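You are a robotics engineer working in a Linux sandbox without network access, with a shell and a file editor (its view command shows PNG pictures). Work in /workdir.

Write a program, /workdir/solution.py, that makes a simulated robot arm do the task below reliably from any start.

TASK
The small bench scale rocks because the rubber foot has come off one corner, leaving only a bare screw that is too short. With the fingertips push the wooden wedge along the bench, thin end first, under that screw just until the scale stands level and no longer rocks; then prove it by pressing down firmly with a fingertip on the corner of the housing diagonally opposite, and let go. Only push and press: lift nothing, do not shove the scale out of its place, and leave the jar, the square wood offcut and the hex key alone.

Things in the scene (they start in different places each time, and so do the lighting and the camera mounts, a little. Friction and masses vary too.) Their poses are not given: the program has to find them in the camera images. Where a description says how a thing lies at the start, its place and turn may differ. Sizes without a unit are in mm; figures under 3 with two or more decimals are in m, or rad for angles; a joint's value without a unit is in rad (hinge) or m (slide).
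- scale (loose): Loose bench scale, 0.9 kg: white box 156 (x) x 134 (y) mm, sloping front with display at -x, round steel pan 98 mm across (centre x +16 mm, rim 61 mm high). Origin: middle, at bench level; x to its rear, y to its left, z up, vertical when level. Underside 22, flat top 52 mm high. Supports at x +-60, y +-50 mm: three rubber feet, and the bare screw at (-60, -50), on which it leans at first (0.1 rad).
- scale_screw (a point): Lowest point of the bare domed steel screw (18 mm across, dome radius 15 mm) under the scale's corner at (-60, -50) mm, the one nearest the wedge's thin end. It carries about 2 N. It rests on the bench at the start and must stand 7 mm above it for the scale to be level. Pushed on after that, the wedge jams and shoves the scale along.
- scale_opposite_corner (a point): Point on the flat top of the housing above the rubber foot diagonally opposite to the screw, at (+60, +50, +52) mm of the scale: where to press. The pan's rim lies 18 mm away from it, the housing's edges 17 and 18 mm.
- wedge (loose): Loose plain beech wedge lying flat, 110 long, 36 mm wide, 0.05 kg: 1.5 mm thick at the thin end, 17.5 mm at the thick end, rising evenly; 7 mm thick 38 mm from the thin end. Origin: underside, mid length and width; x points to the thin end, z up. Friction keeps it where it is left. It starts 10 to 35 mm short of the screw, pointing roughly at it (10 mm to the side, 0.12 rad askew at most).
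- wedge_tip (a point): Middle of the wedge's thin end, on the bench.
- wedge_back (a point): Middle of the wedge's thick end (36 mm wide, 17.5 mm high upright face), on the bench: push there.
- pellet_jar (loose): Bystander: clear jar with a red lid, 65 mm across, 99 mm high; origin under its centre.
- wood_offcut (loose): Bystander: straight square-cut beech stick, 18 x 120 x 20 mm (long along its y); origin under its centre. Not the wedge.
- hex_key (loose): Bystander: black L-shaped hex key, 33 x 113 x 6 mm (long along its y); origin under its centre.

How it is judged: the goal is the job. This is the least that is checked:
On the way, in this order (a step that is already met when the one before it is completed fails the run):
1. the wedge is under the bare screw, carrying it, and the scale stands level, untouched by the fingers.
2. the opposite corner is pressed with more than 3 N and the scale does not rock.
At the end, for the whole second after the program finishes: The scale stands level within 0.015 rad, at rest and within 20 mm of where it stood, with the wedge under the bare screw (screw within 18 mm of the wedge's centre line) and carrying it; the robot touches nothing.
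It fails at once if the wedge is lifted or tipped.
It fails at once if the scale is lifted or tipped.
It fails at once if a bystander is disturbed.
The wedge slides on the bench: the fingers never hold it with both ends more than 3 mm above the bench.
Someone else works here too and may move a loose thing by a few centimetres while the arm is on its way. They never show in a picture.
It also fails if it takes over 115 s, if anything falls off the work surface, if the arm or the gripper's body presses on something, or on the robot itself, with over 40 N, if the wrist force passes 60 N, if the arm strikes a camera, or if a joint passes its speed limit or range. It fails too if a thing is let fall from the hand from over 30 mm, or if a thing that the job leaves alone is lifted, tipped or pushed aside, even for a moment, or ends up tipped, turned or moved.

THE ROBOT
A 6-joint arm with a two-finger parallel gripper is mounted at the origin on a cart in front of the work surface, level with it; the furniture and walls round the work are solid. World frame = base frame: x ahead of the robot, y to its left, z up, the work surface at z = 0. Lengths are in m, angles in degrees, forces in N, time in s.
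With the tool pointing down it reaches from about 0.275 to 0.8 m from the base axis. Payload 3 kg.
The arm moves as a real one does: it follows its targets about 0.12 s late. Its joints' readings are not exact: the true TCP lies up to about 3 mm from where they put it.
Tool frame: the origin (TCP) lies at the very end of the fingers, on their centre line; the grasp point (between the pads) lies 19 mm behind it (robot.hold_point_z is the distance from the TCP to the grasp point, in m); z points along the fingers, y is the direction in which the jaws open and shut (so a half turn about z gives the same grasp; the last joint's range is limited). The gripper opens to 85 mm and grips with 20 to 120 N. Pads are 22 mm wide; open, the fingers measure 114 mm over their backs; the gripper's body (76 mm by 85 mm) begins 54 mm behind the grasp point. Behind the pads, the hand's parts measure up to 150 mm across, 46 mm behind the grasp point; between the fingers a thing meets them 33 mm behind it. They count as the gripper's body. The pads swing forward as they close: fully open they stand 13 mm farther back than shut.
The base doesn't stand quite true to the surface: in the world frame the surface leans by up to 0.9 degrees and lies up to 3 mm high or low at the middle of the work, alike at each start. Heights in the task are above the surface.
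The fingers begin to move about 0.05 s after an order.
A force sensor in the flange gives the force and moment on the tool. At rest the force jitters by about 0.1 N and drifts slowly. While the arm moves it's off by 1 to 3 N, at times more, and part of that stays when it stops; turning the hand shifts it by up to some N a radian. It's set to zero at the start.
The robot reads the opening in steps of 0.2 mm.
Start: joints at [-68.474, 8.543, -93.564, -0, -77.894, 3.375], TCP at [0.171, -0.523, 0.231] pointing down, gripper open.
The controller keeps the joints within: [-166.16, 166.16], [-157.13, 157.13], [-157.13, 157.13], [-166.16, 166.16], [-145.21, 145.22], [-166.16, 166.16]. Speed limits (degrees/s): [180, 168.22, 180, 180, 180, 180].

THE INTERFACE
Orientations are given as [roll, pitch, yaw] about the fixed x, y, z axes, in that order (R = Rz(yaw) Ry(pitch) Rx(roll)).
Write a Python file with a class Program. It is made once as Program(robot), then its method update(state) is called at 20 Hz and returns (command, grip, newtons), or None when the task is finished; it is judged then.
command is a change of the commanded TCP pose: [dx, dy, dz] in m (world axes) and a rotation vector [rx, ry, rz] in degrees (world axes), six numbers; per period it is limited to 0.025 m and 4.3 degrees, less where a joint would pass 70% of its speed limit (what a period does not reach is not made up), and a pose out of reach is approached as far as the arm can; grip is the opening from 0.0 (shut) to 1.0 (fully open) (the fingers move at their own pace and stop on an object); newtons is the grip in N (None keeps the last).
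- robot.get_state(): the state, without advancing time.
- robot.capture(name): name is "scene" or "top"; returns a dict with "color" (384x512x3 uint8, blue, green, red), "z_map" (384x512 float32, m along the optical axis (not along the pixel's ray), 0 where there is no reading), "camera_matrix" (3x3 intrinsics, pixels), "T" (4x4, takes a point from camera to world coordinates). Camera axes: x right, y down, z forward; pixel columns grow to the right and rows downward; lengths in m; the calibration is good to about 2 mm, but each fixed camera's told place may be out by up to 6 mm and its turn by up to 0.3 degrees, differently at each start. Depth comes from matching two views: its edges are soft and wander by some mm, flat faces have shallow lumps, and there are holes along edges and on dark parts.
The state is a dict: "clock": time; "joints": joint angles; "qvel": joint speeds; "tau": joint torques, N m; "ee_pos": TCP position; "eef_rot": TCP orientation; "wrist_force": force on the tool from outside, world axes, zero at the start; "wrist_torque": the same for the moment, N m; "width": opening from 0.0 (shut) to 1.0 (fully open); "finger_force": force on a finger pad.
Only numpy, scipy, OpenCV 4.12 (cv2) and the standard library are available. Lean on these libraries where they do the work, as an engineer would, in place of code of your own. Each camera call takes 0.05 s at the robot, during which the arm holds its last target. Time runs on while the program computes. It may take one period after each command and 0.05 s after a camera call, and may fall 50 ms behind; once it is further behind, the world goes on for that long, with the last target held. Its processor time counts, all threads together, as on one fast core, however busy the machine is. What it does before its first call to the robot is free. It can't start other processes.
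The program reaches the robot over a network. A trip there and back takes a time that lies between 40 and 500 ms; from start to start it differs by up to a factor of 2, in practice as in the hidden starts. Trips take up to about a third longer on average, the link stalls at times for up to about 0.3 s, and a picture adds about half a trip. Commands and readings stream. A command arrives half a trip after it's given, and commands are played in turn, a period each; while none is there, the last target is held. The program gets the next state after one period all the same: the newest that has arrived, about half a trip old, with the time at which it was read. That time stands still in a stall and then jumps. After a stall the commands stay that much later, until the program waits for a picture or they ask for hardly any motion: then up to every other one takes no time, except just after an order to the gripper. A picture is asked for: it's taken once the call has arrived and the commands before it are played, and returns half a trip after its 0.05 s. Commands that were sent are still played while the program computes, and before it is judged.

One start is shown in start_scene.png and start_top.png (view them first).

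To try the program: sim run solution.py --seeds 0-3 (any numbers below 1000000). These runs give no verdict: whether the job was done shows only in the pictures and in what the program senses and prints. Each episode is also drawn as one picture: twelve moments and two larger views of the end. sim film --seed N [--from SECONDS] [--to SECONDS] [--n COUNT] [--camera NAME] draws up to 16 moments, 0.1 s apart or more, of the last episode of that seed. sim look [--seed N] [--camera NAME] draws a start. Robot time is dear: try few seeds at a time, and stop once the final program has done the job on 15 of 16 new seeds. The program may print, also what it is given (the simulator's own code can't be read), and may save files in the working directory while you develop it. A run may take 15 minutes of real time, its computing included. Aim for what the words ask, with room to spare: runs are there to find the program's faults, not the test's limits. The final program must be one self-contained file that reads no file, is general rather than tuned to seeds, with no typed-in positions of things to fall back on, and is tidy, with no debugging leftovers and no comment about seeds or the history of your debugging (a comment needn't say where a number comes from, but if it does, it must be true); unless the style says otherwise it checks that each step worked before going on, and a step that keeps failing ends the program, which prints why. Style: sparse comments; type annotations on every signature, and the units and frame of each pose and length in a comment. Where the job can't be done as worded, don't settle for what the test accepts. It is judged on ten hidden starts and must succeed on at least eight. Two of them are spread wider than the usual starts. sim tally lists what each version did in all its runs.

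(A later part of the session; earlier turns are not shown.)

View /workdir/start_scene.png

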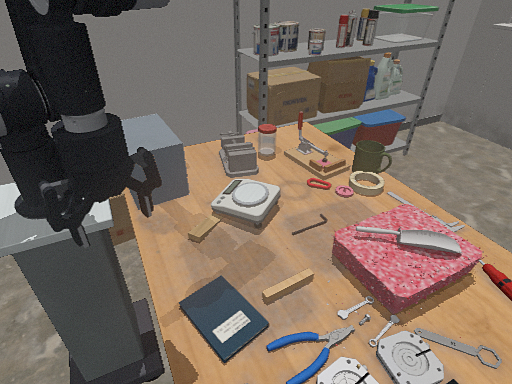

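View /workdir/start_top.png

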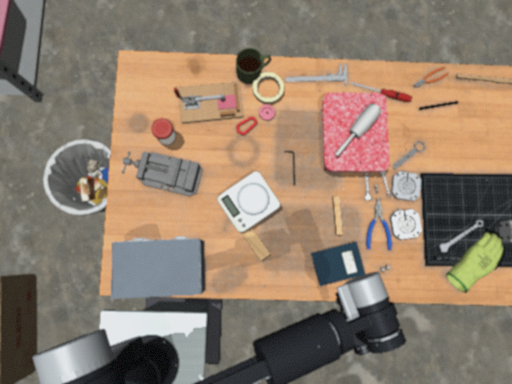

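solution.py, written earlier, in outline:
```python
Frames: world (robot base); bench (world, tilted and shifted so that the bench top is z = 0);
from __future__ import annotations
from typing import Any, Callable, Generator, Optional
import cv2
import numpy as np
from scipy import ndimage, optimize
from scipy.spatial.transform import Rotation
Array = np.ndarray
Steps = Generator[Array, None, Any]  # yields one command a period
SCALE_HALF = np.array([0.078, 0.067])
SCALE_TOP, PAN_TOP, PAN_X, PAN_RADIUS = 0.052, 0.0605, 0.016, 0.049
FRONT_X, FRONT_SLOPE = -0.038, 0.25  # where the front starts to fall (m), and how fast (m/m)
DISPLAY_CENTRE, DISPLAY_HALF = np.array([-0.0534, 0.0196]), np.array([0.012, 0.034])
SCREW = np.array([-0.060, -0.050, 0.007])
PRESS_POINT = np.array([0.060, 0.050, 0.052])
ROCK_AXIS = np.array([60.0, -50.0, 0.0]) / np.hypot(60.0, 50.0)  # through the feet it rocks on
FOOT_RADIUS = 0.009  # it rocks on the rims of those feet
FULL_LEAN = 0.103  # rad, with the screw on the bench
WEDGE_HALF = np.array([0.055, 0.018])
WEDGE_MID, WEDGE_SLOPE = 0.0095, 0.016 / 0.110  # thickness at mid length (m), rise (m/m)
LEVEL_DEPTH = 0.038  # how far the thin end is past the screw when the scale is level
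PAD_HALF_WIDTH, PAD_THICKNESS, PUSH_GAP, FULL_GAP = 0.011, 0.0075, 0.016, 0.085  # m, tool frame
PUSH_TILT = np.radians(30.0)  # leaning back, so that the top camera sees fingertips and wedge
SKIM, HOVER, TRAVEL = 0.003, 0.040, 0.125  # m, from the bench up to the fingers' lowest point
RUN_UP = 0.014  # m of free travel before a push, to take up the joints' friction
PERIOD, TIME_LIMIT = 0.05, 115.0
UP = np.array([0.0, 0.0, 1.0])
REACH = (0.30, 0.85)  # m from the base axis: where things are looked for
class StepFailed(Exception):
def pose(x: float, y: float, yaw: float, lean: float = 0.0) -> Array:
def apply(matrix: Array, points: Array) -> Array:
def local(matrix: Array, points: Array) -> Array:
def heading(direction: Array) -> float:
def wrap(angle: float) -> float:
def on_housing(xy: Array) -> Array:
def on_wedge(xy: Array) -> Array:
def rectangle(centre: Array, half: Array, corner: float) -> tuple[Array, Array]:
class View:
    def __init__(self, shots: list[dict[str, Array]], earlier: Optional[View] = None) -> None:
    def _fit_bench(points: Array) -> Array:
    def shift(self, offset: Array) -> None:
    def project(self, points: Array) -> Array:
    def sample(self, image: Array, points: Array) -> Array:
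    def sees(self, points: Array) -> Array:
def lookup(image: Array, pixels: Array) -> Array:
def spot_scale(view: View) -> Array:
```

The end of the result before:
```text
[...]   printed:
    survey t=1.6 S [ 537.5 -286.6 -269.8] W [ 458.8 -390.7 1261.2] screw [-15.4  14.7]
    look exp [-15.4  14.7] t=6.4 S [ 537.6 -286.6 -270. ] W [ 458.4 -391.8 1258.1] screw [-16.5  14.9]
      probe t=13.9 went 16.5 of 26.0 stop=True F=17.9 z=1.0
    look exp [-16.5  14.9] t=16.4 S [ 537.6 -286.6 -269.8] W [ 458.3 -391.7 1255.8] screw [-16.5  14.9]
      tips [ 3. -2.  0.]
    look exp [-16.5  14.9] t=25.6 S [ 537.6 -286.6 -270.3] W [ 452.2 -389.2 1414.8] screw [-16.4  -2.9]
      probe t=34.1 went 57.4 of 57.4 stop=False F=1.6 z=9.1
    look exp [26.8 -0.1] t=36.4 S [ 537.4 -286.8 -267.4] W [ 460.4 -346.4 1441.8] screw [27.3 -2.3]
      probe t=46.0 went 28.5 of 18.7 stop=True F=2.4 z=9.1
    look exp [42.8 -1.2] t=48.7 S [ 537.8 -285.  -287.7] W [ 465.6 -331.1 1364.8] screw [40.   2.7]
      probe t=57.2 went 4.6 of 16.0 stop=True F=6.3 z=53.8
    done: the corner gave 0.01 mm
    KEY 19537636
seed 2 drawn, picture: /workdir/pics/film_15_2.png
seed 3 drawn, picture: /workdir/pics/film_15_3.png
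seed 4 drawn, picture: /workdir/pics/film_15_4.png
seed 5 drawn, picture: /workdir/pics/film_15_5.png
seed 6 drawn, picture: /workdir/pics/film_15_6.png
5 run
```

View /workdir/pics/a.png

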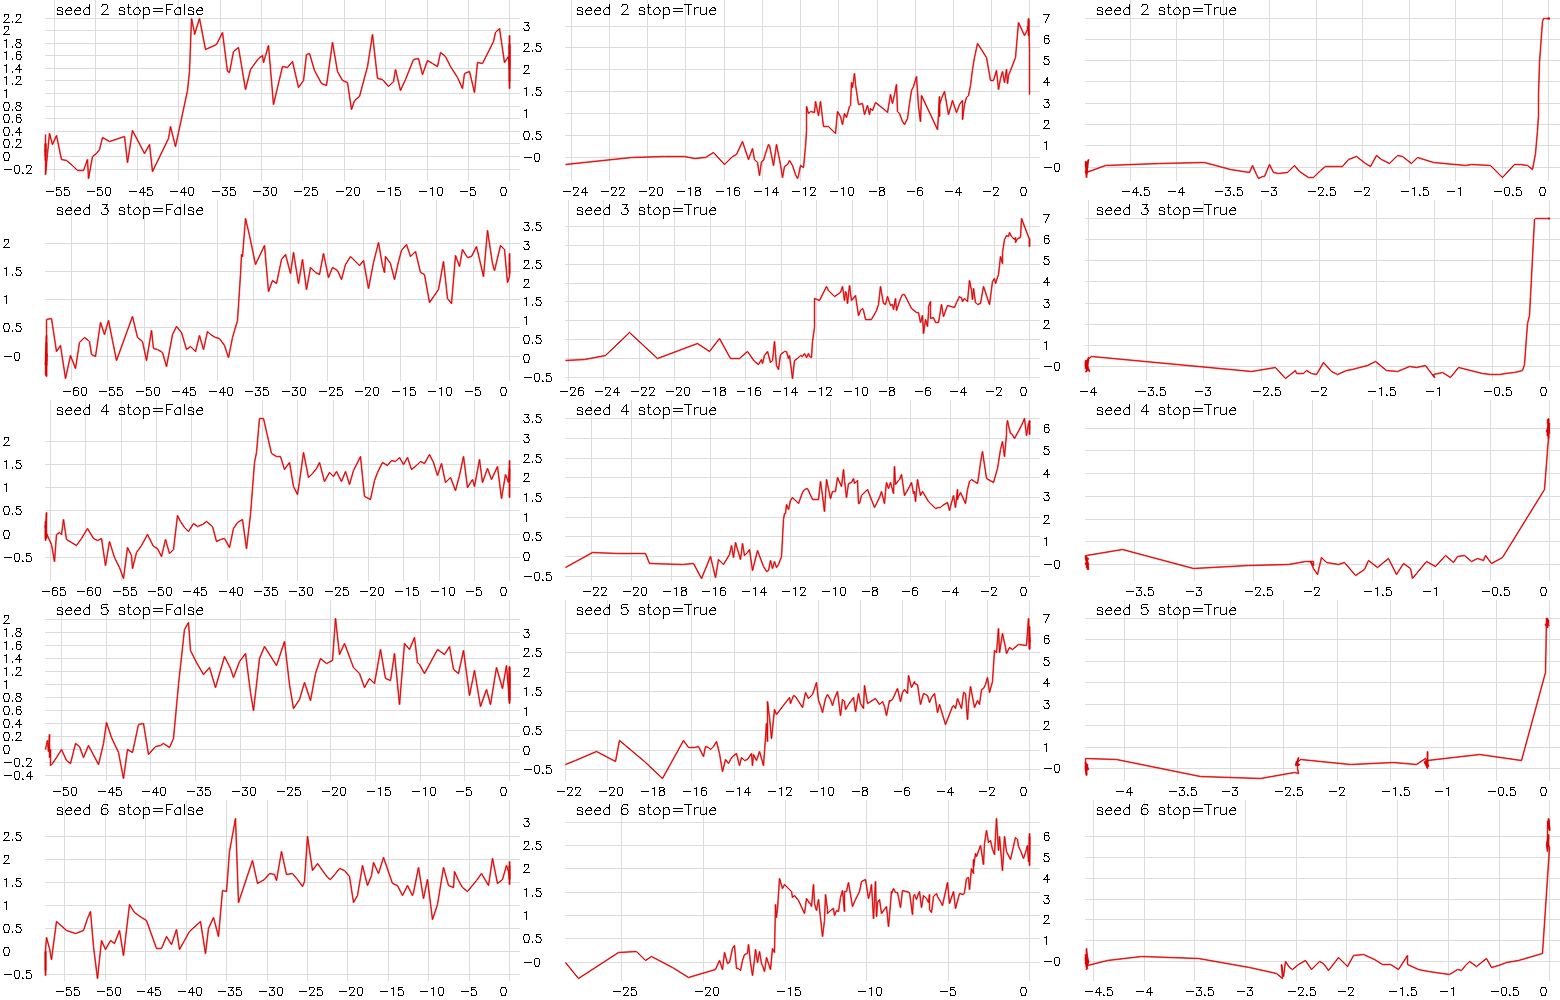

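```bash
cd /workdir; sim look --seed 100 --camera top; for s in $(seq 101 139); do sim look --seed $s --camera top >/dev/null; done; ls pics | head -30
cat > t6.py <<'E'
import pickle,sys
from solution import *
r=[]
for i in sys.argv[1:]:
    R=pickle.load(open(f'data/r{i}.pkl','rb'));T=[c for n,c in R['shots'] if n=='top']
    r.append(cv2.resize((128+(T[-1]['color'].astype(int)-T[0]['color'])).clip(0,255).astype(np.uint8)[70:290,130:400],None,fx=1.3,fy=1.3))
r+=[0*r[0]]*(-len(r)%4)
cv2.imwrite('pics/b.png',np.vstack([np.hstack(r[i:i+4]) for i in range(0,len(r),4)]))
E
python3 t6.py 2 3 4 5 6
```

View /workdir/pics/b.png

```text
picture: /workdir/pics/look_1.png
a.png
all_scene.png
all_top.png
b.png
film_10_0.png
film_10_1.png
film_15_2.png
film_15_3.png
film_15_4.png
film_15_5.png
film_15_6.png
look_1.png
look_10.png
look_11.png
look_12.png
look_13.png
look_14.png
look_15.png
look_16.png
look_17.png
look_18.png
look_19.png
look_2.png
look_20.png
look_21.png
look_22.png
look_23.png
look_24.png
look_25.png
look_26.png
```

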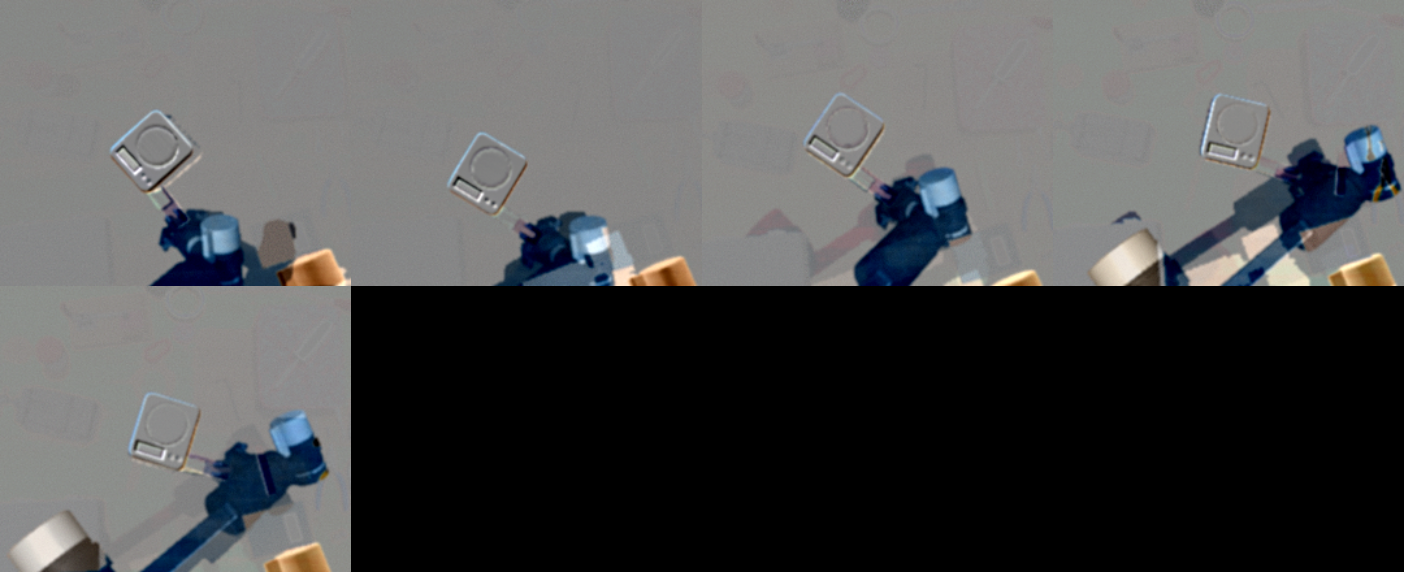

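```bash
cd /workdir; python3 - <<'E'
import cv2,numpy as np
I=[cv2.imread(f'pics/look_{i}.png') for i in range(1,41)];print(I[0].shape)
I=[cv2.resize(i,(512,384),interpolation=cv2.INTER_AREA)[105:295,185:395] for i in I]
for k,i in enumerate(I): cv2.putText(i,str(100+k),(2,185),0,.5,(0,0,0))
cv2.imwrite('pics/b.png',np.vstack([np.hstack(I[i:i+8]) for i in range(0,40,8)]))
E
cat > t7.py <<'E'
import pickle,sys
from solution import *
np.set_printoptions(precision=1,suppress=True,linewidth=200)
for i in sys.argv[1:]:
    R=pickle.load(open(f'data/r{i}.pkl','rb'));first=None
    for n,S,W,tool,cams in R['looks']:
        v=View([c for k,c in R['shots'][:n] if k=='top'][-2:],first);first=first or v
        rel=lambda q:np.r_[local(W,apply(pose(*q),np.array([-.055,0,0])))[:2]+[.055,0],q[2]-heading(W[:3,0])]*1000
        try: w=spot_wedge([v],S);print(i,rel(w),rel(fit_wedge([v],w)),'%.3f'%measure_lean(v,np.r_[S[:2,3],heading(S[:3,0])],S[2,3]/.009))
        except StepFailed as e: print(i,e)
E
python3 t7.py 2 3 4 5 6
```

View /workdir/pics/b.png

```text
(384, 512, 3)
2 [ -3.7   1.5 -51. ] [-2.5 -0.4 -8. ] 0.113
2 [ -1.4   1.3 -32. ] [0. 0. 0.] 0.112
2 [ -3.1   3.1 -49. ] [-0. -0.  0.] 0.117
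2 [ -1.2  -5.4 159.8] [ 0.9 -1.8 84.8] 0.015
2 [  2.1  -8.4 283.9] [  1.   -6.1 143.9] 0.017
3 [-7.3  0.3 24. ] [-0.6 -0.6 -2. ] 0.109
3 [ -5.5   2.4 -77. ] [ 0. -0.  0.] 0.105
3 [ -8.3   2.5 -21. ] [-0.  0.  0.] 0.114
3 [-0.9 -1.3 90.9] [ 0.2 -0.7 23.9] 0.033
3 [ -5.2  -0.9 119.8] [-0.4 -0.6 23.8] -0.004
4 [ -6.3   2.8 -45. ] [ -2.3   1.  -13. ] 0.112
4 [  -3.5    4.7 -137. ] [ 0. -0.  0.] 0.093
4 [ -5.2   3.3 -35. ] [0. 0. 0.] 0.102
4 [-4.3  1.6 15. ] [  0.3   0.7 -20. ] 0.009
4 [ -1.1  -3.9 205.8] [ 0.2 -3.5 65.8] -0.014
5 [-5.6 -1.6 63.4] [ -1.2   1.9 -16.6] 0.103
5 [ -3.4  -4.3 140. ] [ 0. -0.  0.] 0.093
5 [-2.6 -3.4 90. ] [-0.  0.  0.] 0.087
5 [ -2.4  -2.8 115.1] [ 0.4 -1.4 41.1] 0.012
5 [ -2.5  -1.2 189.2] [-1.8 -0.5 49.2] 0.010
6 [-3.1 -0.8 45. ] [ -1.8   0.3 -11. ] 0.118
6 [-1.9 -1.  48. ] [0. 0. 0.] 0.113
6 [-3.9  0.9 -2. ] [0. 0. 0.] 0.128
6 [-2.2 -1.  48. ] [ 0. -0.  0.] 0.118
6 [-5.3  2.4 19. ] [  2.3   2.1 -80. ] 0.025
6 [ -3.4  -2.1 127.7] [-0.2 -0.4  5.7] 0.013
```

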